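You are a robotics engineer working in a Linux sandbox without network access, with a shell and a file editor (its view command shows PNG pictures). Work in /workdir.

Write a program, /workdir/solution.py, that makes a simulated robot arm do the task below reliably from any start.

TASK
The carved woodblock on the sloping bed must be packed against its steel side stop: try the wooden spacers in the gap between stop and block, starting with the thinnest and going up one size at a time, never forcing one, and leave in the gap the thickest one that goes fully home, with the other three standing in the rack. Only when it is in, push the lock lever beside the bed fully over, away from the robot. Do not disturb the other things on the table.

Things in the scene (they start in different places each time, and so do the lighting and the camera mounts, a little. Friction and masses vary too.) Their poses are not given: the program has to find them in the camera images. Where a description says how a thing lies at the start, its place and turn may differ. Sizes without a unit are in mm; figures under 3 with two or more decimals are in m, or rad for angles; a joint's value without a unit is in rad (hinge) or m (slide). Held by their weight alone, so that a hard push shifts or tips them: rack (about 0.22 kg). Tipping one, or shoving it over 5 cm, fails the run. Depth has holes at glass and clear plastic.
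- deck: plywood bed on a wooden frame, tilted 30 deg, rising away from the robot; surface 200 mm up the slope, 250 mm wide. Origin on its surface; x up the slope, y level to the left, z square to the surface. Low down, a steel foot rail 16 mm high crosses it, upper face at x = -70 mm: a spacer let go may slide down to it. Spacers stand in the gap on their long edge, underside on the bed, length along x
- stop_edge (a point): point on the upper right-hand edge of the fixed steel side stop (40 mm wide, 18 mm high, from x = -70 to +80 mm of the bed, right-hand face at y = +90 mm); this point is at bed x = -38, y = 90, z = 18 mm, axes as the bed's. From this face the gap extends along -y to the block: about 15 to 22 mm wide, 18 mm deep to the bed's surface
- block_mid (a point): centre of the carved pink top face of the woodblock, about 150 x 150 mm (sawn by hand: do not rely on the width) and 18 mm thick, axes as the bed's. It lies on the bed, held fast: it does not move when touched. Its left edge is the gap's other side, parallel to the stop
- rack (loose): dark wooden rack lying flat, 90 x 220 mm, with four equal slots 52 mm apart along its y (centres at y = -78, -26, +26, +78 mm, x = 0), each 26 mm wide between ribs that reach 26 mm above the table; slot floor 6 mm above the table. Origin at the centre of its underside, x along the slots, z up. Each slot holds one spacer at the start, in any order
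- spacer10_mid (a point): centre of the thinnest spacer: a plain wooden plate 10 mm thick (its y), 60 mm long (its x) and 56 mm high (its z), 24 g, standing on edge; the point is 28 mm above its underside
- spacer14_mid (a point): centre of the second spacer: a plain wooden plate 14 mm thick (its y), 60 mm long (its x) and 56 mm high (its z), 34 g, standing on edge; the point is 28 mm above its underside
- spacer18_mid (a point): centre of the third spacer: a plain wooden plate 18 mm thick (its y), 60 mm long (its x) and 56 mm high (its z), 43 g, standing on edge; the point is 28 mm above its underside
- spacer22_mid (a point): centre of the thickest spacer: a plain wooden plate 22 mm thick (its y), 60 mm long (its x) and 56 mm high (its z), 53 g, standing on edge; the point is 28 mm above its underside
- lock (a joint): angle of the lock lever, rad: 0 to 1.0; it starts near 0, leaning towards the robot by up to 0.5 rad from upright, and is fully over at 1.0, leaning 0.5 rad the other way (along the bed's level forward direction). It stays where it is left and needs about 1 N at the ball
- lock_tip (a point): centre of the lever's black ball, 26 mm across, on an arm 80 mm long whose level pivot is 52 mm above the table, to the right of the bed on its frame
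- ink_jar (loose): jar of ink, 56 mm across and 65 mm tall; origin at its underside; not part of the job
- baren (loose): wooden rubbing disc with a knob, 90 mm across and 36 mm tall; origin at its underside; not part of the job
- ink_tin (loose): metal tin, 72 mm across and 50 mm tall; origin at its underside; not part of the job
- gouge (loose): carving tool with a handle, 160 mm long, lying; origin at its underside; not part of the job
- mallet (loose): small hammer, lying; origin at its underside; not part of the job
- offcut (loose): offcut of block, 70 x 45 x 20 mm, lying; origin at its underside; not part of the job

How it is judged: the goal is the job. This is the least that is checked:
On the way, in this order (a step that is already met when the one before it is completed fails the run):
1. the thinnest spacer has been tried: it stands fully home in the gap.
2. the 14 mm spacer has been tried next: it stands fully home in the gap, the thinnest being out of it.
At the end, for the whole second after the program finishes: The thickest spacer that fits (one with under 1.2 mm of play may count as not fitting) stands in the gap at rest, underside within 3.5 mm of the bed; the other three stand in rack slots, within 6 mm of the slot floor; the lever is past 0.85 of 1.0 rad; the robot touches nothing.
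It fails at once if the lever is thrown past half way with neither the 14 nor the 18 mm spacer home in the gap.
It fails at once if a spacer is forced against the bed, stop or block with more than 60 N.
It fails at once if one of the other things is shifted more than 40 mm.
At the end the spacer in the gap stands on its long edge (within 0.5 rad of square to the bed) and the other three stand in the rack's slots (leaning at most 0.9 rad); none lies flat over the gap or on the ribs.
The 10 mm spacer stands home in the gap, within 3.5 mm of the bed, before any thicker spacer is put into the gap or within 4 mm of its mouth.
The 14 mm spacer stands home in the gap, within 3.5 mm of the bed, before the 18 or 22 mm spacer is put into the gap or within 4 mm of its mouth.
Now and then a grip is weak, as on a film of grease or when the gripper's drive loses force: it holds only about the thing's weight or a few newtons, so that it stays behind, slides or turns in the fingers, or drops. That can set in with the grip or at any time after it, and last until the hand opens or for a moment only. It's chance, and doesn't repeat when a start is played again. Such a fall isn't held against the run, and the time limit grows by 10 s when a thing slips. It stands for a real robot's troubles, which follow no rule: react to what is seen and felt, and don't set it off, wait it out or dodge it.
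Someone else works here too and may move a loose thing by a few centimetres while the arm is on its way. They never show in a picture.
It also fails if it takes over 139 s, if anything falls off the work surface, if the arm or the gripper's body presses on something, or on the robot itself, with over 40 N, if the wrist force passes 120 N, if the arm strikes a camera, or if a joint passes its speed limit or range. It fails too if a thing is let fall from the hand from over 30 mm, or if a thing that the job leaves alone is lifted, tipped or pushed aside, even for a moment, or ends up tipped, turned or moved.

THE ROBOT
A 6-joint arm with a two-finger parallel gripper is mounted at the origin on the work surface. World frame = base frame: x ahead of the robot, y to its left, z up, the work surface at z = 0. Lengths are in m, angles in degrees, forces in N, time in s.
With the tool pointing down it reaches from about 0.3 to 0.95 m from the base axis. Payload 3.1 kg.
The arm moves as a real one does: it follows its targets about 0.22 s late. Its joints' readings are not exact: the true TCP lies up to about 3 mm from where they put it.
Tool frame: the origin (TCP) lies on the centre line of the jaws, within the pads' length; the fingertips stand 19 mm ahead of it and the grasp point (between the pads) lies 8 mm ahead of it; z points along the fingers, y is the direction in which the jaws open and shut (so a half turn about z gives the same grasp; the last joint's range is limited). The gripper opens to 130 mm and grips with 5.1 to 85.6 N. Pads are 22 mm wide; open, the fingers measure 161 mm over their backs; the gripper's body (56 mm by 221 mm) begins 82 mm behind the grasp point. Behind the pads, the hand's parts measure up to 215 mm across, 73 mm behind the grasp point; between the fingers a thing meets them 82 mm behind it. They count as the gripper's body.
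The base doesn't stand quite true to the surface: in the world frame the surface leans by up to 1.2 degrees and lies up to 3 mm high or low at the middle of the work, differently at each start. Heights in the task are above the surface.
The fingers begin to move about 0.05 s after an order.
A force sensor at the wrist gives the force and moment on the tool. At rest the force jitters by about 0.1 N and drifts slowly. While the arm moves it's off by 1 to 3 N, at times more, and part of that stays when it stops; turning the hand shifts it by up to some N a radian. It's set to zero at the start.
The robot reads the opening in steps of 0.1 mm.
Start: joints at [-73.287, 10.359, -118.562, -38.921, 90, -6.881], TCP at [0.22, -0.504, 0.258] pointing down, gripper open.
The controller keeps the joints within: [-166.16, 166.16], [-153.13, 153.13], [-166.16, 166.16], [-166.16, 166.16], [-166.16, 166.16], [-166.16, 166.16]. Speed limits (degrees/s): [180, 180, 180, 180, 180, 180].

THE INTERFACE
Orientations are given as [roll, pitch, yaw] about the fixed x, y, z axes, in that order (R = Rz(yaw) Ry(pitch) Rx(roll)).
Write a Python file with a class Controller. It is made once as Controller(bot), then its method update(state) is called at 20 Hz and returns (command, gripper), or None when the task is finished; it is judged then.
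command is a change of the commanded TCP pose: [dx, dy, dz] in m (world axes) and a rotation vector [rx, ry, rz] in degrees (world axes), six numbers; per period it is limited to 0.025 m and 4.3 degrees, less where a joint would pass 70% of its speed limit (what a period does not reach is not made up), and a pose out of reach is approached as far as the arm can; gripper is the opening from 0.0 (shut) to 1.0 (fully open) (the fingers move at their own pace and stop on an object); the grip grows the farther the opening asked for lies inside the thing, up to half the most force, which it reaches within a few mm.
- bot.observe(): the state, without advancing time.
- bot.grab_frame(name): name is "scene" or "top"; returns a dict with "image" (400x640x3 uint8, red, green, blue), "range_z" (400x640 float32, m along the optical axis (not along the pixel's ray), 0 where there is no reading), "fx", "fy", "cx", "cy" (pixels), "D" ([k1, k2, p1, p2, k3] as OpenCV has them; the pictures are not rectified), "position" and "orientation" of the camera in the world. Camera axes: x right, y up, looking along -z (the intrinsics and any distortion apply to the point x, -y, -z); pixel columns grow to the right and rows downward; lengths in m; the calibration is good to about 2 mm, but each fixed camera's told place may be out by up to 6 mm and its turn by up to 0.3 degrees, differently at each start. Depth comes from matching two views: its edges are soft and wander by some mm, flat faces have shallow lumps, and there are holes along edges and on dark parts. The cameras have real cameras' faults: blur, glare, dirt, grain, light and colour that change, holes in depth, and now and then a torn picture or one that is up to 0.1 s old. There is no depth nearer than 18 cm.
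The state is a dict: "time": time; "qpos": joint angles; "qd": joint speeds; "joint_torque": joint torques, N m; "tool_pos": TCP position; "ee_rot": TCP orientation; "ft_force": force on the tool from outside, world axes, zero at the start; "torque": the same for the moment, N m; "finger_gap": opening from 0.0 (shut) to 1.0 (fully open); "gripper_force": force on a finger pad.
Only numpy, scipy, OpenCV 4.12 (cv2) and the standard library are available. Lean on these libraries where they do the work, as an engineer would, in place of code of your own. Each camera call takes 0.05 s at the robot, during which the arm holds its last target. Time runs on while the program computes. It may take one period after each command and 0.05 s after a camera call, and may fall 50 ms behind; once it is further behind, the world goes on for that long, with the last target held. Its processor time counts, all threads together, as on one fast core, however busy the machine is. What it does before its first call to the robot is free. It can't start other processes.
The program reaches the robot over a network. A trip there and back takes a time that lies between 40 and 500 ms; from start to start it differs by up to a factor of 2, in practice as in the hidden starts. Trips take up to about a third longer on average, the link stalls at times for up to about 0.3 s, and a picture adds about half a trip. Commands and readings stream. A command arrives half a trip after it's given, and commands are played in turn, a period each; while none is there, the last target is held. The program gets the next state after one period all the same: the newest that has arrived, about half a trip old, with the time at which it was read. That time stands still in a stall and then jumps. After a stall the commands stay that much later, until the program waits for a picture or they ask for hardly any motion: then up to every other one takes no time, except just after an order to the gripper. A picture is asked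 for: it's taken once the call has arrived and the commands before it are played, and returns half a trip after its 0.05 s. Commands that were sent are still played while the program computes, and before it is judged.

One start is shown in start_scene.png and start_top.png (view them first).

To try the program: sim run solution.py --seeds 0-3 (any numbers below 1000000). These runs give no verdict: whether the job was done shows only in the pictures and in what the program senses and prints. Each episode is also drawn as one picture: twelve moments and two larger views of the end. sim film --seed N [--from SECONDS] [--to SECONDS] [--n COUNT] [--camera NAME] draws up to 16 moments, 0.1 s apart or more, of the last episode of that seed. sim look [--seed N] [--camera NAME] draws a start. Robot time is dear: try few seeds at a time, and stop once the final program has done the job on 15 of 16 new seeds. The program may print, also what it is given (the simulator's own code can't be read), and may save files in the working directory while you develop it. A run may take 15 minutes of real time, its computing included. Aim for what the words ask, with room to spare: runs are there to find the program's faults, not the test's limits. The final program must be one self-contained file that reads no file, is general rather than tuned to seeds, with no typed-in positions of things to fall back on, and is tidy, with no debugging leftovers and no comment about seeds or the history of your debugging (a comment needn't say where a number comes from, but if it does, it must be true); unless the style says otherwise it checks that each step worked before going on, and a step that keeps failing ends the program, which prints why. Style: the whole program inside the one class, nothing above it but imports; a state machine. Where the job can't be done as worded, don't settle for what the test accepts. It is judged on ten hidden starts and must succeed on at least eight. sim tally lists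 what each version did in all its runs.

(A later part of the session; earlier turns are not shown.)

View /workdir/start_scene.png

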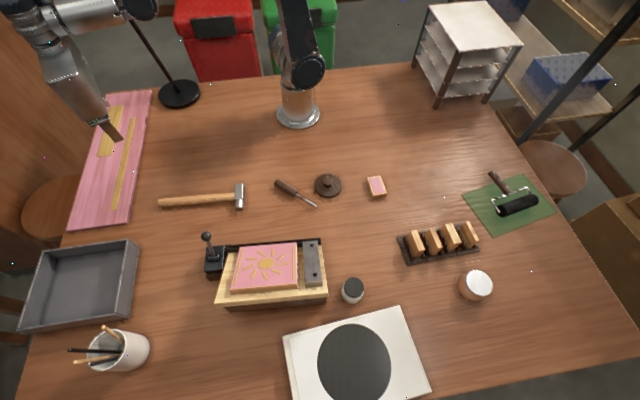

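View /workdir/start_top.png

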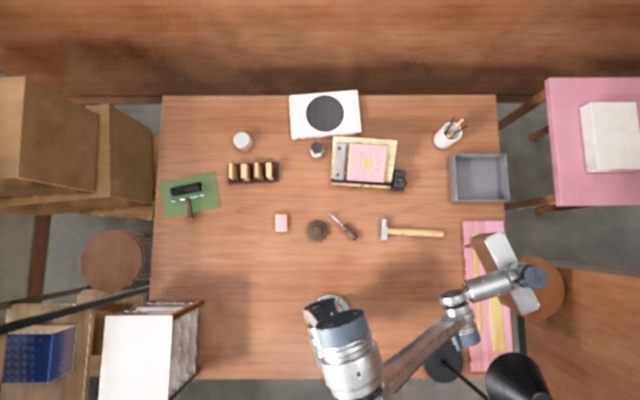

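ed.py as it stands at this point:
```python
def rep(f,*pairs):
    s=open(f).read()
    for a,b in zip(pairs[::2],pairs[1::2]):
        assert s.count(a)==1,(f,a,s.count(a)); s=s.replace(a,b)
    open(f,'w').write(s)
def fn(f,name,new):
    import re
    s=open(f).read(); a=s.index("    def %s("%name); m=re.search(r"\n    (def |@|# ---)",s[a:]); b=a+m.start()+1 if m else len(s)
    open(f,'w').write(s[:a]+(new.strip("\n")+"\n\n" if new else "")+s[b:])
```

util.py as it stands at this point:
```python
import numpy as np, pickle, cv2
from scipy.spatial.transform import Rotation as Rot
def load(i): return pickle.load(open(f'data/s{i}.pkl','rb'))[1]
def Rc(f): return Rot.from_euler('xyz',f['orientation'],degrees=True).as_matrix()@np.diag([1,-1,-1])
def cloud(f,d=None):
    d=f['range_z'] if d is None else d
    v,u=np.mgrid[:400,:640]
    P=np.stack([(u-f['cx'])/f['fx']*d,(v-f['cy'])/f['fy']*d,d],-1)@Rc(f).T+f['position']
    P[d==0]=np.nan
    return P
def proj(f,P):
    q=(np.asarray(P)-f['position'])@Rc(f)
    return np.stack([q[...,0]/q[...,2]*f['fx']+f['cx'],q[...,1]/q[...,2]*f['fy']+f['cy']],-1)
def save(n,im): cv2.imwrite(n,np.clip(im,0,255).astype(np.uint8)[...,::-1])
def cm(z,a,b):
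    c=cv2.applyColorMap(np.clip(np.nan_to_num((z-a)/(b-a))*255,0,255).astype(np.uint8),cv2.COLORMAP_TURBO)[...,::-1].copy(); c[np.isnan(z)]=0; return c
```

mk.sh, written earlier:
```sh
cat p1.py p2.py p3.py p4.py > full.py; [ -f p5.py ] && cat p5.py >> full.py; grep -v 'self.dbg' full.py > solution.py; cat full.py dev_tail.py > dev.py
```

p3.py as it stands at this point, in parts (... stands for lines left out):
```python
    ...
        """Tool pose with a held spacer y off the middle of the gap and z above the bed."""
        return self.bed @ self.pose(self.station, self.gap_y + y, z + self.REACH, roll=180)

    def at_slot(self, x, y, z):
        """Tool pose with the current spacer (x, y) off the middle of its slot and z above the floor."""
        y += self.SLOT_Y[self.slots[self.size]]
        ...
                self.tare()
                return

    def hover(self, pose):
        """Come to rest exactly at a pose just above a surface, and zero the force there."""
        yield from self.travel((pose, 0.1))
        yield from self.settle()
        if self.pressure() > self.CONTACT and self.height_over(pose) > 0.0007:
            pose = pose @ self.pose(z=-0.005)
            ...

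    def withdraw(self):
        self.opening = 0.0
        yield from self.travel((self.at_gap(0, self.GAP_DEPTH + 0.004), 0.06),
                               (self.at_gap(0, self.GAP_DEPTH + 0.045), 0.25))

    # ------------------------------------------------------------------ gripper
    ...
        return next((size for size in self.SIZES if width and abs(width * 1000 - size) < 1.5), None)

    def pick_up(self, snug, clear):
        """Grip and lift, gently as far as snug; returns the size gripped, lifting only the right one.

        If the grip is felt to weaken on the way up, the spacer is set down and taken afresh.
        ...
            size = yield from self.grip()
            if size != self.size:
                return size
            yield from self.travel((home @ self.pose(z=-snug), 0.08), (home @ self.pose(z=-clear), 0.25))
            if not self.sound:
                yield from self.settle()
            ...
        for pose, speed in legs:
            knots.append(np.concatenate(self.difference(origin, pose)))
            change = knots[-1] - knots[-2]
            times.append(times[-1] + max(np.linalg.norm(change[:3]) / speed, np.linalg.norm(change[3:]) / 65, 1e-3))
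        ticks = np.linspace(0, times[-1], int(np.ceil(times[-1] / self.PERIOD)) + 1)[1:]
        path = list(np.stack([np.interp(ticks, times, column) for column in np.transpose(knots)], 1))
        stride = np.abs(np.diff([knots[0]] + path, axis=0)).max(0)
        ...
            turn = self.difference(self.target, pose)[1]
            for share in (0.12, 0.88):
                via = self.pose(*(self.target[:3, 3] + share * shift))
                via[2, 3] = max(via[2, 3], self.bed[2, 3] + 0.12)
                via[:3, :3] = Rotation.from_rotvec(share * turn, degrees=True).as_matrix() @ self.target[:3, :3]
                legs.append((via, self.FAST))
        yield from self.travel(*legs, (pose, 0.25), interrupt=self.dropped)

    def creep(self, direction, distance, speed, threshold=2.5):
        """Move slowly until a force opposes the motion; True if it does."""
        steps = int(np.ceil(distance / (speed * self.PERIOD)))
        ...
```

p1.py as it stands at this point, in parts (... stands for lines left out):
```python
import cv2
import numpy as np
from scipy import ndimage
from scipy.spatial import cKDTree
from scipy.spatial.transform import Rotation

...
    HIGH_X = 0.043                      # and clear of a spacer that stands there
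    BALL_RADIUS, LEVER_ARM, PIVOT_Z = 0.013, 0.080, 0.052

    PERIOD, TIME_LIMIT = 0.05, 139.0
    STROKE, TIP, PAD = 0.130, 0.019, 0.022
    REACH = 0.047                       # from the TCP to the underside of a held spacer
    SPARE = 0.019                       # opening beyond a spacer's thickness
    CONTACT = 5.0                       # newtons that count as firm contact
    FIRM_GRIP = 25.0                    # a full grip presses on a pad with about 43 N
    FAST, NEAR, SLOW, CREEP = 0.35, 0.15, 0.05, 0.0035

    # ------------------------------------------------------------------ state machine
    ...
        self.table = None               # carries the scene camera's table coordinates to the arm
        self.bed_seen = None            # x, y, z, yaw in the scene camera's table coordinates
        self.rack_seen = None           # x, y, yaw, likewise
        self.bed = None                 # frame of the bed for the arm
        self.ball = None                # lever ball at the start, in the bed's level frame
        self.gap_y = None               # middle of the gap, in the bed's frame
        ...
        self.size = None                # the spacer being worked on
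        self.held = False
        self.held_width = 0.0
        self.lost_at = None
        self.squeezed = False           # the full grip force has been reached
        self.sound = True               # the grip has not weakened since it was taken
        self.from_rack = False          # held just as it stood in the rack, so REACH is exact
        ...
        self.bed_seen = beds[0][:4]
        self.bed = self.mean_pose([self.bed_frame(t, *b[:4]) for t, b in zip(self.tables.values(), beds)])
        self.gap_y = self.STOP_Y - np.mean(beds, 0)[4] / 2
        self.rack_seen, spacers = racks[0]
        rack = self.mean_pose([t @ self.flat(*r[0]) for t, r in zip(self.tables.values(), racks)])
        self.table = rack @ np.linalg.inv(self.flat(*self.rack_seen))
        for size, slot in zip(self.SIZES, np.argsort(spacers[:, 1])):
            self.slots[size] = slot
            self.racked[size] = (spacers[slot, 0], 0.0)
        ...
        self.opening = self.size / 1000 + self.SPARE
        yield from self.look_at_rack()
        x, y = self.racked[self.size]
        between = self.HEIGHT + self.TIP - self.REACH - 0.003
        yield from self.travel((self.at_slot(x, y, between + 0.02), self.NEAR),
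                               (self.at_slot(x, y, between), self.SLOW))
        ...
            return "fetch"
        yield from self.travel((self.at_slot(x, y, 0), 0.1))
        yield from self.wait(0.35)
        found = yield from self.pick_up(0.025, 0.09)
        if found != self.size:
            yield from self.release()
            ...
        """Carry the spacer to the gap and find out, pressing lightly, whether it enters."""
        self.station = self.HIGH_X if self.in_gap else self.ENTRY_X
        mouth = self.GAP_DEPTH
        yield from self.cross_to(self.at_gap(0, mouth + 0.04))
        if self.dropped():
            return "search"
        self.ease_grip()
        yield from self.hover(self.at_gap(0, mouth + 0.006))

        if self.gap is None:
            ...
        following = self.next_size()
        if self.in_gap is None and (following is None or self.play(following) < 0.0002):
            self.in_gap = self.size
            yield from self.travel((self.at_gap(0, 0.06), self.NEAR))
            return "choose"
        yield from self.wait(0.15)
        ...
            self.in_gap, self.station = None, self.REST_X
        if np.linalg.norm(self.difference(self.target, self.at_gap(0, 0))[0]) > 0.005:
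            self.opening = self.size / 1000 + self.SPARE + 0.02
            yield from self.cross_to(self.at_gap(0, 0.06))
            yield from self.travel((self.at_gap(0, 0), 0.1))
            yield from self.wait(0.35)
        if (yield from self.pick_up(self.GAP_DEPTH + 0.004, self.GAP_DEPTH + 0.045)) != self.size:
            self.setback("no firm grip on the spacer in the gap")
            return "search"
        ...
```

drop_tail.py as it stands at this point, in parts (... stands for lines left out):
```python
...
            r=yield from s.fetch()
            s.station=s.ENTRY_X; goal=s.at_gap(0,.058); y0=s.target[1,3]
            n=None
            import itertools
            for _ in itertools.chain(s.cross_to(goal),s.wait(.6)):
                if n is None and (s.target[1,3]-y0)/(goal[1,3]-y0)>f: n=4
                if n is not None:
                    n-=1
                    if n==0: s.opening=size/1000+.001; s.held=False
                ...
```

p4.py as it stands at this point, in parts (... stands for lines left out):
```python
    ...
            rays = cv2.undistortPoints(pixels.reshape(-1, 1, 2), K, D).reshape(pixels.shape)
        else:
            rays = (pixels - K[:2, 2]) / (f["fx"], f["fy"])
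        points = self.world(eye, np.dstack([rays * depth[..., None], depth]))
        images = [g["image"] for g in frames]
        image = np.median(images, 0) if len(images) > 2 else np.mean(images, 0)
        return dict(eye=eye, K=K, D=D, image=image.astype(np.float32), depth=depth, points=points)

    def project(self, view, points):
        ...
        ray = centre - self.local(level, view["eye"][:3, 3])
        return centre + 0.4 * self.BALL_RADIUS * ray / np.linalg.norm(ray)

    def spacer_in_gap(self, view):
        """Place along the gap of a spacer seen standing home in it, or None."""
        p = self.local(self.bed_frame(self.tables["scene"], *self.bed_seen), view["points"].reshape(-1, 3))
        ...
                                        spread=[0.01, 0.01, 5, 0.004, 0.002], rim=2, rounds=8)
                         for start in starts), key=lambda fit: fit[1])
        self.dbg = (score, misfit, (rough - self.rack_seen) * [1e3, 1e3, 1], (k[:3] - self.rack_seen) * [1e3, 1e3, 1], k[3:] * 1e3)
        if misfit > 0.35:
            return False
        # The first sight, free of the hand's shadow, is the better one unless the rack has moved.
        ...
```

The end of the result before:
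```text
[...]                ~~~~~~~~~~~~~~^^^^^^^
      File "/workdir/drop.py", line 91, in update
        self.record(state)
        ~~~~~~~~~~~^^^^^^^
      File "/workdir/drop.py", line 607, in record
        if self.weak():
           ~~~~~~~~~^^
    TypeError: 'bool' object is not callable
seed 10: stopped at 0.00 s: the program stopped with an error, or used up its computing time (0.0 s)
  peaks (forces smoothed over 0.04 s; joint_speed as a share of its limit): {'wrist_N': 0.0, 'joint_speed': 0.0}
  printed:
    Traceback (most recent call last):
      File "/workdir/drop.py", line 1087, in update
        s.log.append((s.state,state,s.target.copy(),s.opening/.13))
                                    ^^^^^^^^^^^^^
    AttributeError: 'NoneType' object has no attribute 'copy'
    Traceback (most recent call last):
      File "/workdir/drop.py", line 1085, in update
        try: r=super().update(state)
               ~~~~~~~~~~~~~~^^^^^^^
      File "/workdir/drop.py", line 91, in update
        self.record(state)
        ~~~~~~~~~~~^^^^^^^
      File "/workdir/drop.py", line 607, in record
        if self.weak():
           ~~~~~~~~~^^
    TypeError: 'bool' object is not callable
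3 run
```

```bash
cd /workdir; sed -i 's/s\.weak\b/s.wk/g' dev_tail.py; python3 - <<'E'
from ed import *
rep('p3.py',"                via[2, 3] = max(","                via[:2, 3] *= max(1, self.CARRY_RADIUS / np.linalg.norm(via[:2, 3]))\n                via[2, 3] = max(",
"""            times.append(times[-1] + max(np.linalg.norm(change[:3]) / speed, np.linalg.norm(change[3:]) / 65, 1e-3))
""","""            turning = np.linalg.norm(change[3:] / self.TURN_RATES)
            times.append(times[-1] + max(np.linalg.norm(change[:3]) / speed, turning, 1e-3))
""")
rep('p1.py',"    FAST, NEAR","    CARRY_RADIUS = 0.47                 # nearer the base the wrist joints run too fast\n    TURN_RATES = (40.0, 40.0, 65.0)\n    FAST, NEAR")
E
sh mk.sh; cat dev.py drop_tail.py > drop.py; sim run drop.py --seeds 8-10 | cut -c1-200
```

```text
seed 8: ran (68.99 s, 1.86 s of it while the program computed)
  peaks (forces smoothed over 0.04 s; joint_speed as a share of its limit): {'wrist_N': 4.41, 'joint_speed': 0.52}
  printed:
       3.4 s  spacers from right to left: [14, 22, 10, 18]
    10 0.5896870576406898
          [rack 24.6] 0.47 0.07 [0. 0. 0.] [-0.1  -0.41  0.14] [-4.47  0.62]
    14 0.9569670004078386
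    18 0.03674286131682622
          [rack 55.6] 0.35 0.1 [  8.  -4. -10.] [ 2.18 -2.9  -0.19] [-5.37  1.43]
    22 0.28341309636443723
          [0.8859 trip 0.44 (0N) survey@0.0 (0N) choose@4.5 (9N) None@64.5 ]
seed 9: ran (63.07 s, 2.63 s of it while the program computed)
  peaks (forces smoothed over 0.04 s; joint_speed as a share of its limit): {'wrist_N': 3.78, 'joint_speed': 0.58}
  printed:
       3.3 s  spacers from right to left: [22, 14, 18, 10]
    10 0.589882817499602
          [rack 25.3] 0.56 0.1 [ 4.  0. -5.] [ 0.54  0.49 -0.17] [-5.58 -1.29]
    14 0.026295905566138894
          [rack 40.8] 0.42 0.34 [ 4.  0. -5.] [ 1.07 -0.03 -0.27] [1.51 1.66]
    18 0.9783395241846975
          [rack 56.2] 0.33 0.35 [ 4.  0. -5.] [ 1.93 -0.16 -0.41] [-5.81  0.71]
      56.2 s  the rack is not to be seen
          [rack 57.2] 0.33 0.36 [ 4.  0. -5.] [ 1.99 -0.21 -0.36] [-6.07  0.77]
      57.2 s  the rack is not to be seen
          [rack 58.2] 0.33 0.36 [ 4.  0. -5.] [ 1.88 -0.19 -0.34] [-5.92  0.71]
      58.2 s  the rack is not to be seen
          [rack 59.3] 0.33 0.36 [ 4.  0. -5.] [ 1.98 -0.25 -0.37] [-6.11  0.78]
      59.3 s  the rack is not to be seen
          [rack 60.3] 0.32 0.36 [ 4.  0. -5.] [ 1.82 -0.28 -0.36] [-5.72  0.81]
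      60.3 s  the rack is not to be seen
          [rack 61.3] 0.33 0.36 [ 4.  0. -5.] [ 1.97 -0.23 -0.44] [-5.54  0.76]
    Giving up in state 'choose': the rack is not to be seen (6 times)
          [0.8652 trip 0.44 (0N) survey@0.0 (0N) choose@4.5 (6N) None@60.6 ]
seed 10: ran (61.4 s, 2.02 s of it while the program computed)
  peaks (forces smoothed over 0.04 s; joint_speed as a share of its limit): {'wrist_N': 3.19, 'joint_speed': 0.4}
  printed:
       2.4 s  spacers from right to left: [14, 22, 10, 18]
    10 0.3297705536438095
    14 0.9276392617853141
    18 0.6020321834219946
    22 0.06873962812415546
          [0.8611 trip 0.31 (0N) survey@0.0 (0N) choose@3.7 (7N) None@57.7 ]
seed 8 drawn, picture: /workdir/pics/film_22_8.png
seed 9 drawn, picture: /workdir/pics/film_22_9.png
seed 10 drawn, picture: /workdir/pics/film_22_10.png
3 run
```

```bash
cd /workdir; for t in 8859 8652 8611; do cp data/r$t.pkl data/d$t.pkl; done; python3 - <<'E'
from util import *
o=[]
for t in ('8859','8652','8611'):
    d=pickle.load(open(f'data/d{t}.pkl','rb')); r=[]
    k=[i for i,f in enumerate(d['frames']) if f[1]=='top'][-1]
    for fr,(w,h,s) in zip(d['frames'][k-1:k+1],((300,160,3),(180,96,5))):
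        f=fr[3]; c=proj(f,[.5,0.02,.03]); r.append(255*(cv2.resize(cv2.getRectSubPix(f['image'],(w,h),tuple(c)),None,fx=s,fy=s,interpolation=cv2.INTER_CUBIC)/255)**.75)
    o.append(np.hstack(r))
save('a.png',np.vstack(o))
# kinematics
from scipy.optimize import least_squares
d=pickle.load(open('data/r8345.pkl','rb')); L=d['log'][::10]
q=np.radians([l[1]['qpos'] for l in L]); P=np.array([l[1]['tool_pos'] for l in L]); Z=Rot.from_euler('xyz',[l[1]['ee_rot'] for l in L],degrees=True).as_matrix()[:,:,2]
def res(k):
    W=P-k[0]*Z; r=W[:,0]*np.cos(q[:,0])+W[:,1]*np.sin(q[:,0]); t=-W[:,0]*np.sin(q[:,0])+W[:,1]*np.cos(q[:,0])
    a=q[:,1]; b=a-q[:,2]; c=b+q[:,3]
    return np.r_[t-k[1], r-k[2]*np.sin(a)-k[3]*np.sin(b)-k[4]*np.sin(c), W[:,2]-k[5]-k[2]*np.cos(a)-k[3]*np.cos(b)-k[4]*np.cos(c)]
s=least_squares(res,[.3,0,.4,.4,.1,.2]); print(s.x,abs(s.fun).max())
E
```

View /workdir/a.png

```text
[0.22564 0.06592 0.46937 0.34915 0.19    0.24078] 6.198421767175666e-11
```

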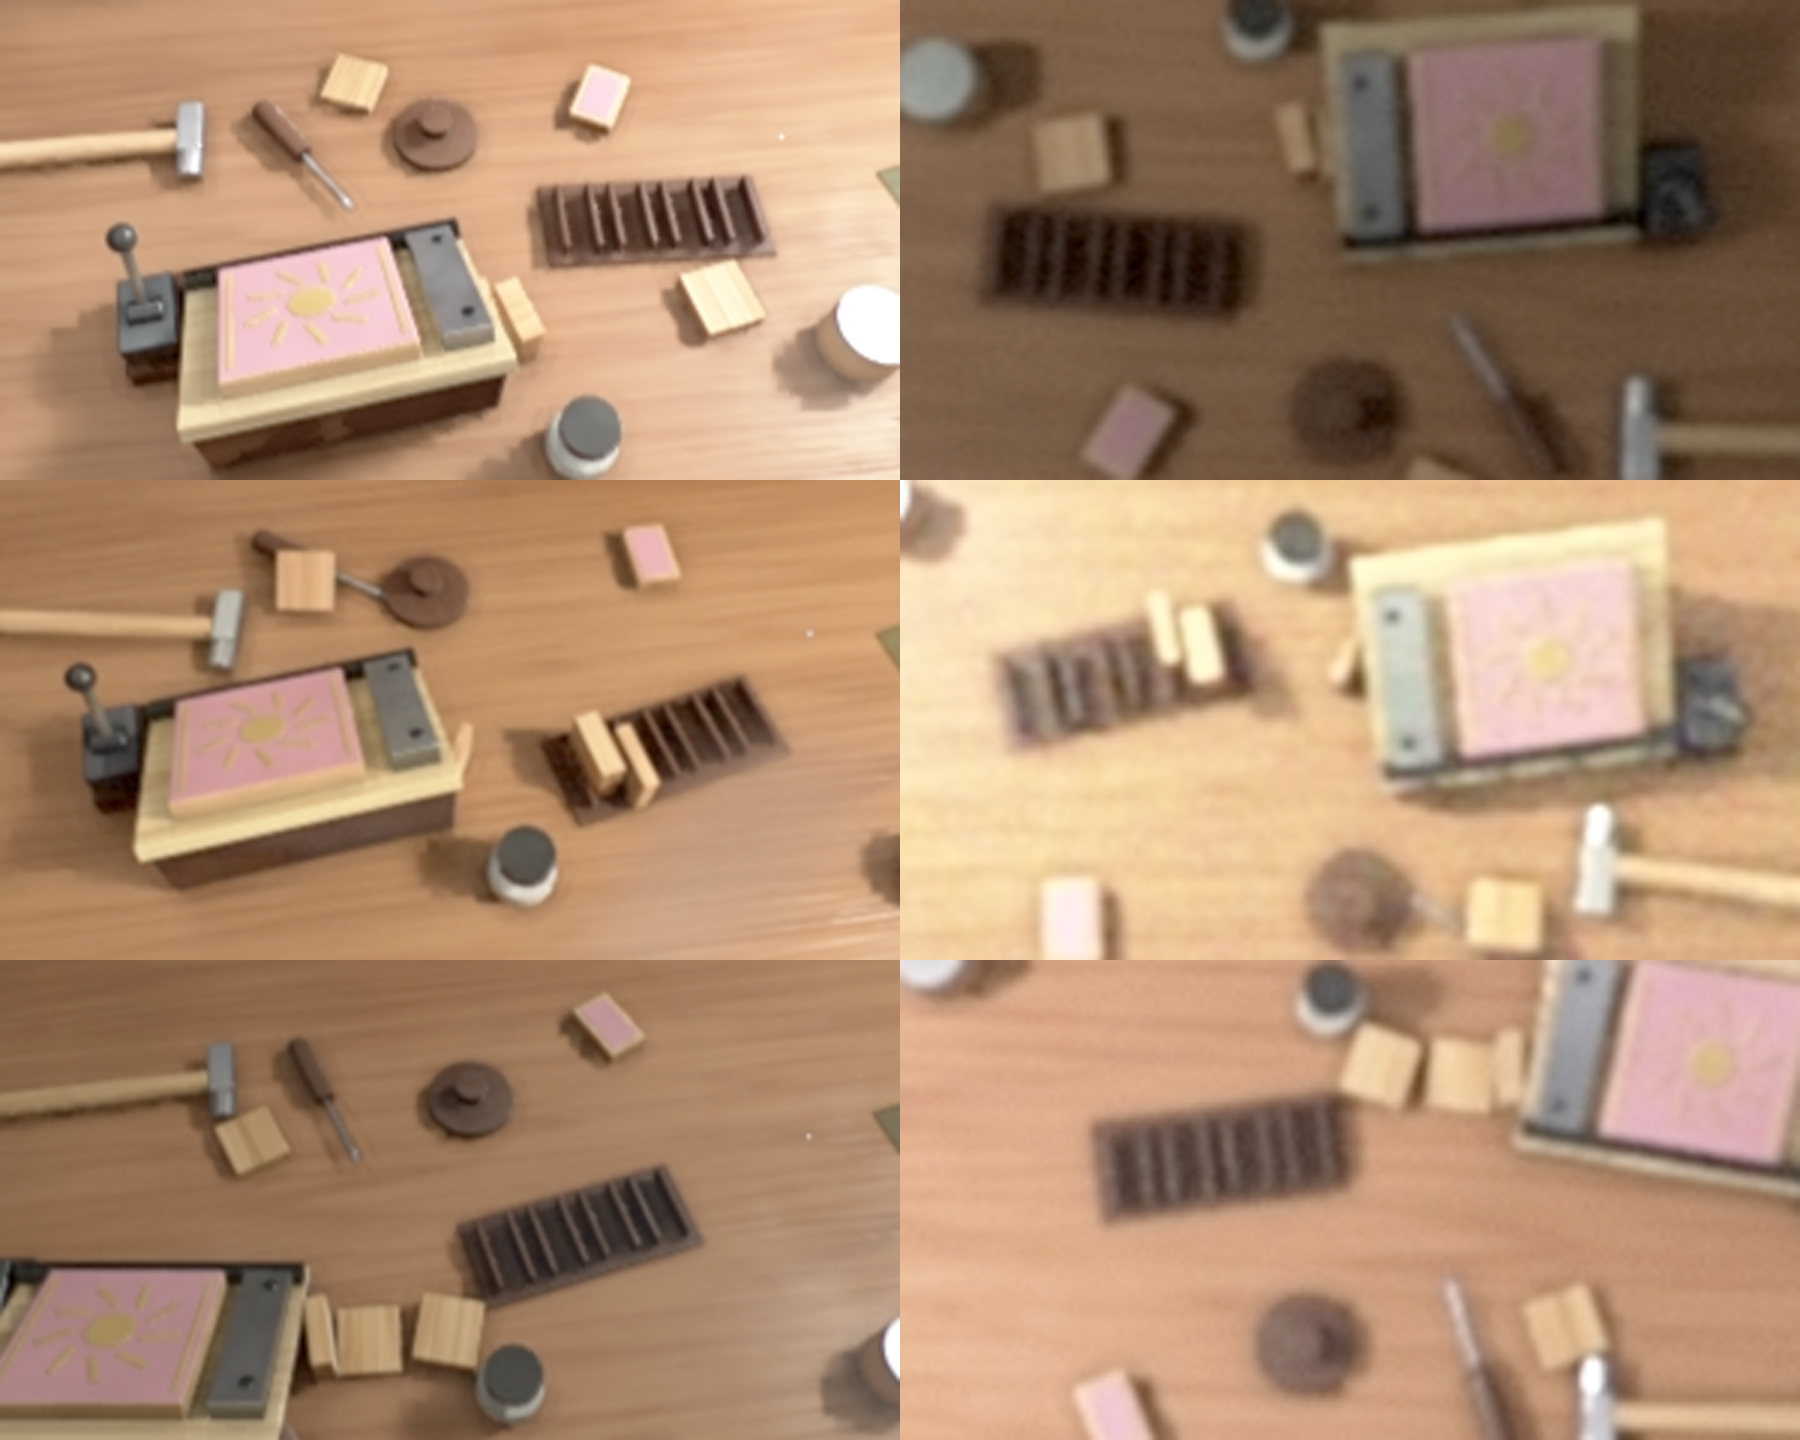

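```bash
cd /workdir; cat > p2.py <<'E'
    def search(self):
        """Find a spacer that has left the fingers: in its slot, in the gap or wherever it fell."""
        if self.dropped():
            self.deadline += self.SLIP_ALLOWANCE
        self.setback(f"the {self.size} mm spacer has to be looked for", 4)
        self.held = False
        self.racked.pop(self.size, None)
        by_gap = abs(self.local(self.at_gap(0, 0), self.target[:3, 3])[1]) < 0.01
        if by_gap:
            yield from self.travel((self.at_gap(0, 0.04), self.NEAR), (self.over_gap(), self.NEAR))
        elif self.target[2, 3] < 0.14:
            yield from self.travel((self.raised(self.target, 0.14), self.NEAR))

        if self.lost_at is not None:
            near_rack = np.linalg.norm(self.local(self.at_slot(0, 0, 0), self.lost_at)[:2]) < 0.08
            if near_rack:
                yield from self.cross_to(self.at_slot(-0.045, 0, 0.07))
            yield from self.wait(0.2)
            view, self.lost_at = self.look(), None
            x = self.spacer_in_slot(view) if near_rack else None
            if x is not None:
                self.racked[self.size] = (x, 0.0)
                return "choose" if abs(x) < 0.01 else "fetch"
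            x = self.spacer_in_gap(view) if self.in_gap is None else None
            if x is not None:
                self.station = x
                return "take_out"

        yield from self.cross_to(self.park)
        yield from self.wait(0.2)
        views = {name: self.make_view([self.grab(name), self.grab(name)]) for name in self.tables}
        self.track_rack(views["scene"])
        seen = self.find_fallen(views)
        if seen is None:
            return "search"
        self.ground = self.map_obstacles(views, seen)
        self.fallen = self.table @ seen
        return "retrieve"

    def retrieve(self):
        """Pick a fallen spacer up by its faces, first standing it on its long edge if need be."""
        plan = self.plan_retrieval()
        if plan is None:
            self.setback("the fallen spacer lies where the fingers cannot get at it", 1)
            return "search"
        grasp, span, placing = plan
        self.opening = span + self.SPARE + 0.005
        approach = grasp @ self.pose(z=-0.035)
        top = self.world(self.fallen, self.spacer_corners())[:, 2].max()
        yield from self.cross_to(self.raised(approach))
        yield from self.travel((approach, 0.25))
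        above = np.clip(top + 0.004 - self.lowest_tip(grasp), 0.008, 0.035)
        sink = (0, 0, -1.0) if placing is not None else grasp[:3, 2]
        yield from self.hover(self.pose(*np.multiply(sink, -above)) @ grasp)
        on_table = self.lowest_tip(np.linalg.inv(self.table) @ grasp) < 0.006
        blocked = yield from self.creep(np.array(sink), above - 0.007 * on_table, 0.01)
        if on_table and not blocked:
            yield from self.touch_down(0.012)
            yield from self.travel((self.pose(z=0.0015) @ self.target, self.SLOW))
            yield from self.wait(0.3)
        width = None if blocked else (yield from self.close())
        if width is None or abs(width - span) > 0.002:
            yield from self.release(span + self.SPARE)
            yield from self.travel((approach, 0.1), (self.raised(approach), 0.25))
            if width is not None and abs(width + span - self.LENGTH - self.HEIGHT) < 0.002:
                self.setback("the spacer's long and short edges were mixed up")
                self.fallen = self.fallen @ self.pose(pitch=90)
                return "retrieve"
            self.setback("no firm grip on the fallen spacer")
            return "search"

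        lifted = self.pose(*np.multiply(sink, -0.035)) @ grasp
        yield from self.travel((lifted, 0.1), (self.raised(lifted), 0.25))
        if placing is None:
            return "choose"
        yield from self.travel((self.raised(placing), 0.25), interrupt=self.dropped)
        if not self.dropped():
            yield from self.travel((self.pose(z=0.04) @ placing, 0.25))
            self.ease_grip()
            yield from self.hover(self.pose(z=0.009) @ placing)
            yield from self.touch_down(0.02)
        if not (yield from self.still_held()):
            return "search"
        yield from self.release()
        self.fallen = placing @ np.linalg.inv(grasp) @ self.fallen
        away = self.target @ self.pose(z=-0.03)
        yield from self.travel((away, 0.1), (self.raised(away), 0.25))
        self.setback("the fallen spacer has been stood on edge", 4)
        return "retrieve"

E
cat > p5.py <<'E'

    # ------------------------------------------------------------------ fallen spacers

    def spacer_half(self, size=None):
        return np.array([self.LENGTH, (size or self.size) / 1000, self.HEIGHT]) / 2

    def spacer_corners(self):
        return np.mgrid[-1:2:2, -1:2:2, -1:2:2].reshape(3, -1).T * self.spacer_half()

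    def cast(self, view, rays, frame, low, high):
        """Depth at which the camera's rays meet a box; infinite where they miss it."""
        eye, rays = self.local(frame, view["eye"][:3, 3]), rays @ frame[:3, :3] + 1e-12
        a, b = (low - eye) / rays, (high - eye) / rays
        entry = np.minimum(a, b).max(-1)
        return np.where(entry < np.maximum(a, b).min(-1), entry, np.inf)

    def window(self, view, centre, radius):
        """Slices of the picture that hold a sphere."""
        u, v = self.project(view, centre).astype(int)
        r = int(view["K"][0, 0] * radius / self.local(view["eye"], centre)[2]) + 4
        return np.s_[max(v - r, 0):max(v + r, 1), max(u - r, 0):max(u + r, 1)]

    def expected_depth(self, name):
        """The first depth picture, with the rack and the other spacers drawn where they are now."""
        view, table = self.first_views[name], self.tables[name]
        bare = -self.local(table, view["eye"][:3, 3])[2] / (view["rays"] @ table[:3, 2])
        depth = np.where(np.isnan(view["depth"]), cv2.medianBlur(np.nan_to_num(view["depth"]).astype(np.float32), 5),
                         view["depth"])
        old = table @ self.flat(*self.first_rack)
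        part = self.window(view, old[:3, 3], 0.17)
        was_rack = np.isfinite(self.cast(view, view["rays"][part], old, (-0.052, -0.117, 0), (0.052, 0.117, 0.066)))
        depth[part][was_rack] = bare[part][was_rack]

        rack = table @ self.flat(*self.rack_seen)
        boxes = self.rack_boxes(view, rack, {self.slots[s]: (*at, s / 1000) for s, at in self.racked.items()})
        if self.in_gap is not None:
            middle = self.bed_frame(table, *self.bed_seen) @ self.pose(self.REST_X, self.gap_y, self.HEIGHT / 2)
            boxes.append((middle, -self.spacer_half(self.in_gap), self.spacer_half(self.in_gap), 0))
        for frame, low, high, _ in boxes:
            part = self.window(view, self.world(frame, np.add(low, high) / 2), 0.7 * np.linalg.norm(np.subtract(high, low)))
            depth[part] = np.minimum(depth[part], self.cast(view, view["rays"][part], frame, low, high))
        return depth

    def new_lumps(self, views):
        """Table coordinates of the largest things that were not there at the start."""
        lumps = []
        for name, view in views.items():
            p = self.local(self.tables[name], view["points"])
            rise = np.nan_to_num(cv2.erode(view["expected"], np.ones((3, 3))) - view["depth"])
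            new = ((cv2.blur(rise.clip(-0.01, 0.01), (3, 3)) > 0.003) & (p[..., 2] > 0.004) & (p[..., 2] < 0.19)
                   & (p[..., 0] > 0.15) & (np.hypot(p[..., 0], p[..., 1]) < 0.85))
            regions, count = ndimage.label(ndimage.binary_opening(new, np.ones((3, 3))))
            for k in 1 + np.argsort(-np.bincount(regions.ravel())[1:])[:3]:
                lump = regions == k
                area = ((view["depth"][lump] / view["K"][0, 0]) ** 2).sum()
                if area > 0.0003:
                    lumps.append((area, np.median(p[lump], 0), np.percentile(p[lump][:, 2], 85)))
        distinct = []
        for _, centre, top in sorted(lumps, key=lambda lump: -lump[0]):
            if all(np.linalg.norm(centre[:2] - other[:2]) > 0.04 for other in distinct):
                distinct.append(np.array([*centre[:2], top]))
        return distinct[:3]

    def fit_lump(self, views, lump):
        """Pose of the spacer that best explains the depth around a lump, and the share it leaves."""
        half = self.spacer_half()
        parts = {name: self.window(view, self.world(self.tables[name], lump), 0.055) for name, view in views.items()}

        def residuals(k):
            frame, found = self.pose(*k[:3] / 1000, k[3], k[4], k[5]), []
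            for name, view in views.items():
                part = parts[name]
                box = self.cast(view, view["rays"][part], self.tables[name] @ frame, -half, half)
                drawn = cv2.GaussianBlur(np.minimum(box, view["expected"][part]), (0, 0), 1.2)
                found.append(np.tanh(np.nan_to_num(drawn - view["depth"][part]).ravel() / 0.015))
            sunk = min(self.world(frame, self.spacer_corners())[:, 2].min(), 0)
            return np.concatenate(found + [[sunk * 500]])

        def cost(k):
            return (residuals(k) ** 2).sum()

        def slopes(k):
            return np.stack([(residuals(k + d) - residuals(k - d)) / (2 * d.sum())
                             for d in np.diag([2.5, 2.5, 2.5, 5, 5, 5])], 1)

        starts = []
        for roll, yaws in ((90, range(0, 90, 15)), (0, range(0, 180, 20)), (45, range(0, 360, 30))):
            rise = abs(self.pose(roll=roll)[2, :3]) @ half
            at = 1000 * np.array([*lump[:2], max(lump[2] - rise, rise)])
            starts.append(min((np.array([*at, roll, 0, yaw]) for yaw in yaws), key=cost))
        k = min((least_squares(residuals, k, slopes, x_scale=[1, 1, 1, 2, 2, 2], max_nfev=9).x for k in starts), key=cost)
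        return cost(k) / cost(k + (300, 0, 0, 0, 0, 0)), self.pose(*k[:3] / 1000, *k[3:])

    def find_fallen(self, views):
        """Pose of the lost spacer in the scene camera's table coordinates, or None."""
        for name, view in views.items():
            view["expected"] = self.expected_depth(name)
        fits = [self.fit_lump(views, lump) for lump in self.new_lumps(views)]
        self.dbg2 = [round(f[0], 2) for f in fits]
        left, frame = min(fits, key=lambda fit: fit[0], default=(1, None))
        if left > 0.75:
            return None

        # Depth cannot tell the long edges from the short ones; the sharper colour picture can.
        half, refined = self.spacer_half(), []
        for guess in (frame, frame @ self.pose(pitch=90)):
            axis = np.argmax(abs(guess[2, :3]))
            if abs(guess[2, axis]) > 0.975 and guess[2, 3] < half[axis] + 0.004:
                guess = self.stood_up(guess, guess[:3, axis] * np.sign(guess[2, axis]))
                guess[2, 3] = half[axis]

            def moved(k, guess=guess):
                turned = self.pose(yaw=k[2]) @ guess
                turned[:3, 3] = guess[:3, 3] + (k[0], k[1], 0)
                return turned

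            k, misfit = self.fit_model(views["scene"], lambda k: [(self.tables["scene"] @ moved(k), -half, half, 0)],
                                       start=[0, 0, 0], steps=[0.001, 0.001, 2], spread=[0.002, 0.002, 6], rim=3)
            refined.append((misfit * (1.2 if axis == 0 else 1), moved(k)))
        self.dbg2 += [[round(f[0], 3) for f in refined]]
        return min(refined, key=lambda fit: fit[0])[1]

    def stood_up(self, frame, direction):
        """The frame turned about its origin by the least that makes a direction point up."""
        turned = frame.copy()
        turned[:3, :3] = Rotation.align_vectors([[0, 0, 1.0]], [direction])[0].as_matrix() @ frame[:3, :3]
        return turned

    def cells(self, points):
        """Indices into the obstacle map of points in table coordinates."""
        index = ((points[..., :2] + 1) / self.CELL).astype(int).clip(0, round(2 / self.CELL) - 1)
        return index[..., 0], index[..., 1]

    def map_obstacles(self, views, spacer):
        """Plan view of the heights of everything but the spacer; the cameras must agree on them."""
        maps, bulk = [], self.spacer_half() + 0.008
        for name, view in views.items():
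            frame, depth = self.tables[name] @ spacer, view["depth"].copy()
            part = self.window(view, frame[:3, 3], 0.07)
            own = np.isfinite(self.cast(view, view["rays"][part], frame, -bulk, bulk))
            depth[part][own] = view["expected"][part][own]
            p = self.local(self.tables[name], view["eye"][:3, 3] + view["rays"] * depth[..., None])
            p = p[(p[..., 2] > -0.02) & (p[..., 2] < 0.22)]
            heights = np.full((round(2 / self.CELL),) * 2, -1.0)
            np.maximum.at(heights, self.cells(p), np.where(p[:, 2] > 0.007, p[:, 2], -0.02))
            heights = np.where(heights > -1, heights, ndimage.maximum_filter(heights, 3))
            maps.append(np.where(heights > -1, heights, np.nan))
        return np.nan_to_num(np.fmin(*maps), nan=0.01)

    def clearance(self, tool, opening):
        """Least height of the fingers, the gripper's body and the wrist over the obstacle map."""
        inner, outer = opening / 2, opening / 2 + 0.018
        fingers = np.mgrid[-0.013:0.013:7j, inner:outer:5j, -0.065:self.TIP:15j].reshape(3, -1).T
        body = np.mgrid[-0.036:0.036:9j, -0.12:0.12:25j, -0.17:-0.058:8j].reshape(3, -1).T
        wrist = np.mgrid[-0.05:0.05:6j, -0.05:0.05:6j, -0.28:-0.17:6j].reshape(3, -1).T
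        p = self.local(self.table, self.world(tool, np.vstack([fingers, fingers * (1, -1, 1), body, wrist])))
        return (p[:, 2] - self.ground[self.cells(p)]).min()

    def lowest_tip(self, tool):
        return tool[2, 3] + self.TIP * tool[2, 2] - self.PAD / 2 * abs(tool[2, 0])

    def within_reach(self, tool, twist_limit=100):
        """Whether the arm has room to spare at a pose; link lengths are fitted to its joint readings."""
        hand, offset, link, forearm, upper_arm, shoulder = 0.226, 0.066, 0.190, 0.349, 0.469, 0.241
        wrist = tool[:3, 3] - hand * tool[:3, 2]
        heading = np.arctan2(wrist[1], wrist[0]) - np.arcsin(offset / max(np.hypot(*wrist[:2]), offset))
        out, across, _ = self.pose(yaw=np.degrees(heading))[:3, :3].T
        along = np.cross(tool[:3, 2], across)
        if np.linalg.norm(along) < 0.55:
            return False
        along /= np.linalg.norm(along)
        r, z = (wrist - link * along) @ out, wrist[2] - link * along[2] - shoulder
        span = np.hypot(r, z)
        if r < 0.08 or z < -0.05 or not 0.205 < span < 0.78:
            return False
        droop = np.arccos((span ** 2 + forearm ** 2 - upper_arm ** 2) / (2 * span * forearm))
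        bend = np.degrees(np.arctan2(along @ out, along[2]) - np.arctan2(r, z) - droop)
        return -145 < bend < 60 and along @ tool[:3, 0] > np.cos(np.radians(twist_limit))

    def grasps(self):
        """Clear, reachable grips on the fallen spacer: (cost, tool, span, axis to end upright, its direction)."""
        half, axes = self.spacer_half(), self.fallen[:3, :3].T
        floor = self.world(self.fallen, self.spacer_corners())[:, 2].min()
        for (upright, jaws), sign, lean, flip in itertools.product(
                ((2, 1), (2, 0), (0, 2)), (1, -1), (0, 40, -40, 50, -50, 60, -60), (1, -1)):
            up, across = sign * axes[upright], flip * axes[jaws]
            ahead = -Rotation.from_rotvec(lean * axes[jaws], degrees=True).apply(up)
            if ahead[2] > -0.6 or abs(across[2]) > (0.65 if jaws == 1 else 0.35):
                continue
            tool = np.eye(4)
            tool[:3, :3] = np.c_[np.cross(across, ahead), across, ahead]
            tool[:3, 3] = self.fallen[:3, 3] - 0.008 * ahead - 0.013 * (ahead - (ahead @ axes[1]) * axes[1])
            tool[2, 3] += max(0, floor + 0.002 + half[jaws] * abs(across[2]) - self.lowest_tip(tool))
            approach = tool @ self.pose(z=-0.035)
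            if not all(self.within_reach(pose) for pose in (tool, approach, self.raised(approach))):
                continue
            room = min(self.clearance(pose, 2 * half[jaws] + self.SPARE + 0.005) for pose in (tool, approach))
            if room > -0.001:
                steps = 0 if (jaws, lean) == (1, 0) else 1 if upright == 2 else 2
                yield steps - 20 * min(room, 0.01) + abs(abs(lean) - 50) / 500, tool, 2 * half[jaws], upright, up

    def plan_retrieval(self):
        """Grip pose, width gripped, and the pose that stands the spacer up (None if it stands already)."""
        free = ndimage.distance_transform_edt(self.ground < 0) * self.CELL
        spots = np.mgrid[0.3:0.72:0.03, -0.4:0.45:0.03].reshape(2, -1).T
        spots = spots[free[self.cells(spots)] > 0.055]
        spots = spots[np.argsort(np.linalg.norm(spots - self.fallen[:2, 3], axis=1))][:40]
        for _, tool, span, upright, up in sorted(self.grasps(), key=lambda grasp: grasp[0]):
            if span < 0.03 and up @ tool[:3, 2] < -0.99:
                return tool, span, None
            standing = self.stood_up(self.fallen, up)
            standing[:3, 3] = 0, 0, self.spacer_half()[upright]
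            hold = standing @ np.linalg.inv(self.fallen) @ tool
            for yaw, spot in itertools.product((0, 30, -30, 60, -60, 90, -90), spots):
                placing = self.table @ self.flat(*spot, yaw) @ hold
                away = placing @ self.pose(z=-0.03)
                if (np.linalg.norm(self.difference(tool, placing)[1]) < 135
                        and all(self.within_reach(pose, 120) for pose in (placing, away, self.raised(away)))
                        and min(self.clearance(pose, span + self.SPARE) for pose in (placing, away)) > 0.008):
                    return tool, span, placing
        return None
E
python3 - <<'E'
from ed import *
rep('p1.py',"import cv2\n","import itertools\n\nimport cv2\n","from scipy.spatial import","from scipy.optimize import least_squares\nfrom scipy.spatial import",
"PERIOD, TIME_LIMIT = 0.05, 139.0","PERIOD, TIME_LIMIT, SLIP_ALLOWANCE = 0.05, 139.0, 10.0",
"    FAST, NEAR","    CELL = 0.005                        # of the obstacle map\n    FAST, NEAR",
"        self.bed = None  ","        self.first_rack = None\n        self.bed = None  ",
"        self.lost_at = None\n","        self.lost_at = None             # where the TCP was when the fingers came up empty\n        self.fallen = None              # pose of a fallen spacer\n        self.ground = None              # obstacle map around it\n",
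"        self.rack_seen, spacers = racks[0]\n","        self.rack_seen, spacers = racks[0]\n        self.first_rack = self.rack_seen\n",
"        for size, slot in zip(self.SIZES","""        self.tables["top"] = self.tables["top"] @ self.pose(*(beds[1][:2] - beds[0][:2] + racks[1][0][:2]
                                                              - racks[0][0][:2]) / 2)
        # At the middle of the work the table is nearer to zero height than the cameras can tell.
        middle = np.append((self.bed_seen[:2] + self.rack_seen[:2]) / 2, 0)
        correction = self.pose(z=-0.6 * self.world(self.table, middle)[2])
        self.table, self.bed = correction @ self.table, correction @ self.bed
        for size, slot in zip(self.SIZES""",
"self.TIP - self.REACH - 0.003","self.TIP - self.REACH - 0.004",
"self.cross_to(self.at_gap(0, mouth + 0.04))","self.cross_to(self.over_gap())",
"        yield from self.hover(self.at_gap(0, mouth + 0.006))","        yield from self.hover(self.at_gap(0, mouth + 0.006), via=self.at_gap(0, mouth + 0.02))",
"yield from self.travel((self.at_gap(0, 0.06), self.NEAR))","yield from self.travel((self.at_gap(0, 0.03), self.NEAR), (self.over_gap(), self.NEAR))",
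"""self.cross_to(self.at_gap(0, 0.06))
            yield from self.travel((self.at_gap(0, 0), 0.1))""","""self.cross_to(self.over_gap())
            yield from self.travel((self.at_gap(0, 0.035), 0.1), (self.at_gap(0, 0), 0.08))""",
)
rep('p3.py',"def hover(self, pose):","def hover(self, pose, via=None):","        yield from self.travel((pose, 0.1))\n","        yield from self.travel(*((p, 0.1) for p in (via, pose) if p is not None))\n",
"    def at_slot(",'''    def over_gap(self):
        """Clear of the gap, and straight above it: further back the elbow would fold too far."""
        return self.pose(z=0.035) @ self.at_gap(0, self.GAP_DEPTH + 0.012)

    def raised(self, pose, height=None):
        """The pose lifted to a height, by default one that clears everything on the table."""
        return self.pose(z=max(0, (height or self.bed[2, 3] + 0.12) - pose[2, 3])) @ pose

    def at_slot(''',
"""                via[2, 3] = max(via[2, 3], self.bed[2, 3] + 0.12)
""","","legs.append((via, self.FAST))","legs.append((self.raised(via), self.FAST))",
"""0.004), 0.06),
                               (self.at_gap(0, self.GAP_DEPTH + 0.045), 0.25))""","0.008), 0.06), (self.over_gap(), 0.25))",
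"(home @ self.pose(z=-clear), 0.25)","(clear, 0.25)",
"Grip and lift, gently as far as snug; returns the size gripped, lifting only the right one.","Grip, draw out by snug and go to the pose clear; returns the size, lifting only the right one.",
"    def creep(",'''    def touch_down(self, distance):
        """Sink until the table is felt, and stay at that height."""
        if (yield from self.creep(np.array([0, 0, -1.0]), distance, 0.005, 1.5)):
            yield from self.travel((self.raised(self.target, self.now["tool_pos"][2]), self.SLOW))

    def creep(''')
rep('p1.py',"self.pick_up(0.025, 0.09)","self.pick_up(0.025, self.at_slot(x, y, 0.09))","self.pick_up(self.GAP_DEPTH + 0.004, self.GAP_DEPTH + 0.045)","self.pick_up(self.GAP_DEPTH + 0.012, self.over_gap())")
rep('p4.py',"""        points = self.world(eye, np.dstack([rays * depth[..., None], depth]))
""","""        rays = np.dstack([rays, np.ones(depth.shape)]) @ eye[:3, :3].T
""","image=image.astype(np.float32), depth=depth, points=points)","image=image.astype(np.float32), depth=depth, rays=rays,\n                    points=eye[:3, 3] + rays * depth[..., None])",
"        if misfit > 0.35:","        if misfit > (0.35 if np.linalg.norm(k[:2] - self.rack_seen[:2]) > 0.005 else 0.55):")
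fn('p4.py','spacer_in_gap','''
    def standing_at(self, view, line, reach):
        """Where along the x axis of the frame line a spacer is seen standing on edge, or None."""
        p = self.local(line, view["points"].reshape(-1, 3))
        p = p[(abs(p - (0, 0, 0.056)) < (reach, 0.008, 0.020)).all(1)]
        if len(p) < 20:
            return None
        top, (back, front) = np.percentile(p[:, 2], 85), np.percentile(p[:, 0], [3, 97])
        self.dbg = (len(p), round(top * 1000), round(back * 1000), round(front * 1000))
        if not -0.010 < top - self.HEIGHT < 0.006 or front - back < 0.035:
            return None
        return (back + front) / 2

    def spacer_in_gap(self, view):
        bed = self.bed_frame(self.tables["scene"], *self.bed_seen)
        x = self.standing_at(view, bed @ self.pose(y=self.gap_y), 0.085)
        return None if x is None else max(x, self.REST_X)

    def spacer_in_slot(self, view):
        rack = self.tables["scene"] @ self.flat(*self.rack_seen)
        return self.standing_at(view, rack @ self.pose(0, self.SLOT_Y[self.slots[self.size]], self.SLOT_FLOOR), 0.06)
''')
E
sh mk.sh
cat > t2.py <<'E'
from util import *; from full import Controller; import time,sys
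np.set_printoptions(suppress=True,precision=2,linewidth=200,legacy='1.25')
class Bot:
    def __init__(s,fr): s.fr=list(fr); s.t=0
    def grab_frame(s,n): return s.fr.pop(0)[3]
    def observe(s): s.t+=.5; return dict(time=s.t,gripper_force=0)
def boot(d):
    C=Controller(Bot(d['frames'])); next(C.steps); return C
if __name__=='__main__':
  o=[]
  for t in ('8859','8652','8611'):
    d=pickle.load(open(f'data/d{t}.pkl','rb')); C=boot(d); F=d['frames']
    for C.size in C.SIZES: print('slot',C.size,C.spacer_in_slot(C.make_view([F[0][3]])),C.dbg,C.racked[C.size][0])
    ks=[i for i,f in enumerate(F) if f[1]=='top'][3::2]
    for size,k in zip(C.SIZES,ks):
        C.size=size; del C.racked[size]; t0=time.process_time()
        V={'scene':C.make_view([F[k-3][3],F[k-1][3]]),'top':C.make_view([F[k-2][3],F[k][3]])}
        S=C.find_fallen(V); t1=time.process_time(); print(t,size,C.dbg2,'inslot',C.spacer_in_slot(V['scene']))
        if S is not None:
            C.ground=C.map_obstacles(V,S); C.fallen=C.table@S; p=C.plan_retrieval()
            print('   ',S[:3,3]*1e3,'up',S[2,:3],'t',t1-t0,time.process_time()-t1, p and (p[0][:3,2],p[1],None if p[2] is None else (p[2][:3,3],p[2][:3,2])))
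            r=[]
            for n,v in V.items():
                c=C.project(v,(C.tables[n]@S)[:3,3]); im=cv2.resize(cv2.getRectSubPix(v['image'],(50,50),tuple(c)),None,fx=5,fy=5,interpolation=cv2.INTER_CUBIC)
                for q in C.faces(v,[(C.tables[n]@S,-C.spacer_half(),C.spacer_half(),0)])[0]: cv2.polylines(im,[((q-c)*5+124.5).astype(np.int32)],True,(0,0,255))
                r.append(im)
            o.append(np.hstack(r))
        for n in V: C.first_views[n]=V[n]
  while len(o)%3: o.append(o[0]*0)
  save('a.png',np.vstack([np.hstack(o[i:i+3]) for i in range(0,len(o),3)]))
E
OPENBLAS_NUM_THREADS=1 python3 t2.py
```

View /workdir/a.png

```text
   2.5 s  spacers from right to left: [14, 22, 10, 18]
slot 10 -0.000502560164507615 (128, 54, -31, 30) 0.0009770343519589187
slot 14 -0.0013655832075275248 (108, 56, -28, 25) -0.0037588937291030944
slot 18 -0.0009897750613367846 (122, 55, -31, 29) -0.001291606345381213
slot 22 -0.0015333700503246776 (125, 57, -30, 27) -0.0027454336290819938
8859 10 [] inslot None
8859 14 [0.21, [0.183, 0.081]] inslot None
    [285.72 -57.04   7.  ] up [0. 1. 0.] t 0.2837991409999998 0.07300333100000023 (array([-0.3 , -0.71, -0.64]), 0.06, (array([0.39, 0.27, 0.04]), array([-0.09,  0.63, -0.77])))
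8859 18 [0.17, [0.159, 0.15]] inslot None
    [577.59 262.06   9.  ] up [-0.  1. -0.] t 0.277298193 0.1027881599999998 None
8859 22 [0.48, [0.458, 0.524]] inslot None
    [582.92  68.92  28.  ] up [0. 0. 1.] t 0.3215451180000004 0.06350153599999997 (array([ 0.17, -0.75, -0.64]), 0.06, (array([0.57, 0.12, 0.04]), array([ 0.17, -0.75, -0.64])))
   2.5 s  spacers from right to left: [22, 14, 18, 10]
slot 10 0.0023616978704676904 (122, 55, -25, 30) 0.0017080879553365708
slot 14 -0.004503518338117532 (130, 56, -33, 24) -0.005252561096197153
slot 18 0.004557644722704117 (158, 55, -23, 32) 0.0034306689395121456
slot 22 -0.0036081573722873198 (134, 57, -33, 26) -0.004933064129775537
8652 10 [0.62, [0.38, 0.853]] inslot None
    [554.02  17.06  36.63] up [-0.06  0.05  1.  ] t 0.3619101630000001 0.07478620100000022 None
8652 14 [0.43, [0.706, 0.84]] inslot None
    [567.92 176.72  36.87] up [-0.01  0.08  1.  ] t 0.3475128759999997 0.069363654 (array([-0.03,  0.07, -1.  ]), 0.06, (array([0.66, 0.17, 0.05]), array([-0.01, -0.01, -1.  ])))
8652 18 [0.32, 0.43, [0.124, 0.174]] inslot None
    [ 317.89 -105.89   22.42] up [-0.43  0.9   0.1 ] t 0.4930542100000004 0.06014923700000008 None
   2.5 s  spacers from right to left: [14, 22, 10, 18]
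slot 10 0.0005826491186203923 (115, 54, -28, 29) -0.0005219763842451733
slot 14 -0.0026429800500136075 (115, 56, -31, 26) -0.0027185820915690603
slot 18 -0.003606238333485161 (90, 56, -34, 27) -0.0017727548597897323
slot 22 -0.004825809480159569 (123, 57, -35, 25) -0.0036045116132936857
8611 10 [0.2, 1.07, [0.167, 0.289]] inslot None
    [616.79 -53.98   5.  ] up [-0.  1.  0.] t 0.5435152810000012 0.08348922799999947 None
8611 14 [0.17, [0.235, 0.281]] inslot None
    [ 400.77 -165.2     7.  ] up [ 0.  1. -0.] t 0.3148061979999994 0.07233732300000106 (array([-0.61, -0.23, -0.76]), 0.056, (array([ 0.37, -0.29,  0.04]), array([ 0.7 ,  0.29, -0.65])))
8611 18 [0.39, [0.288, 0.368]] inslot None
    [ 618.38 -110.65   28.  ] up [-0.  0.  1.] t 0.3390234200000002 0.06511674399999912 None
8611 22 [0.25, 0.91, [0.114, 0.202]] inslot None
    [623.55   1.35  11.  ] up [ 0.  1. -0.] t 0.4718785479999994 0.0778906199999998 (array([ 0.14,  0.48, -0.86]), 0.06, (array([ 0.51, -0.06,  0.04]), array([-0.29, -0.81, -0.5 ])))
```

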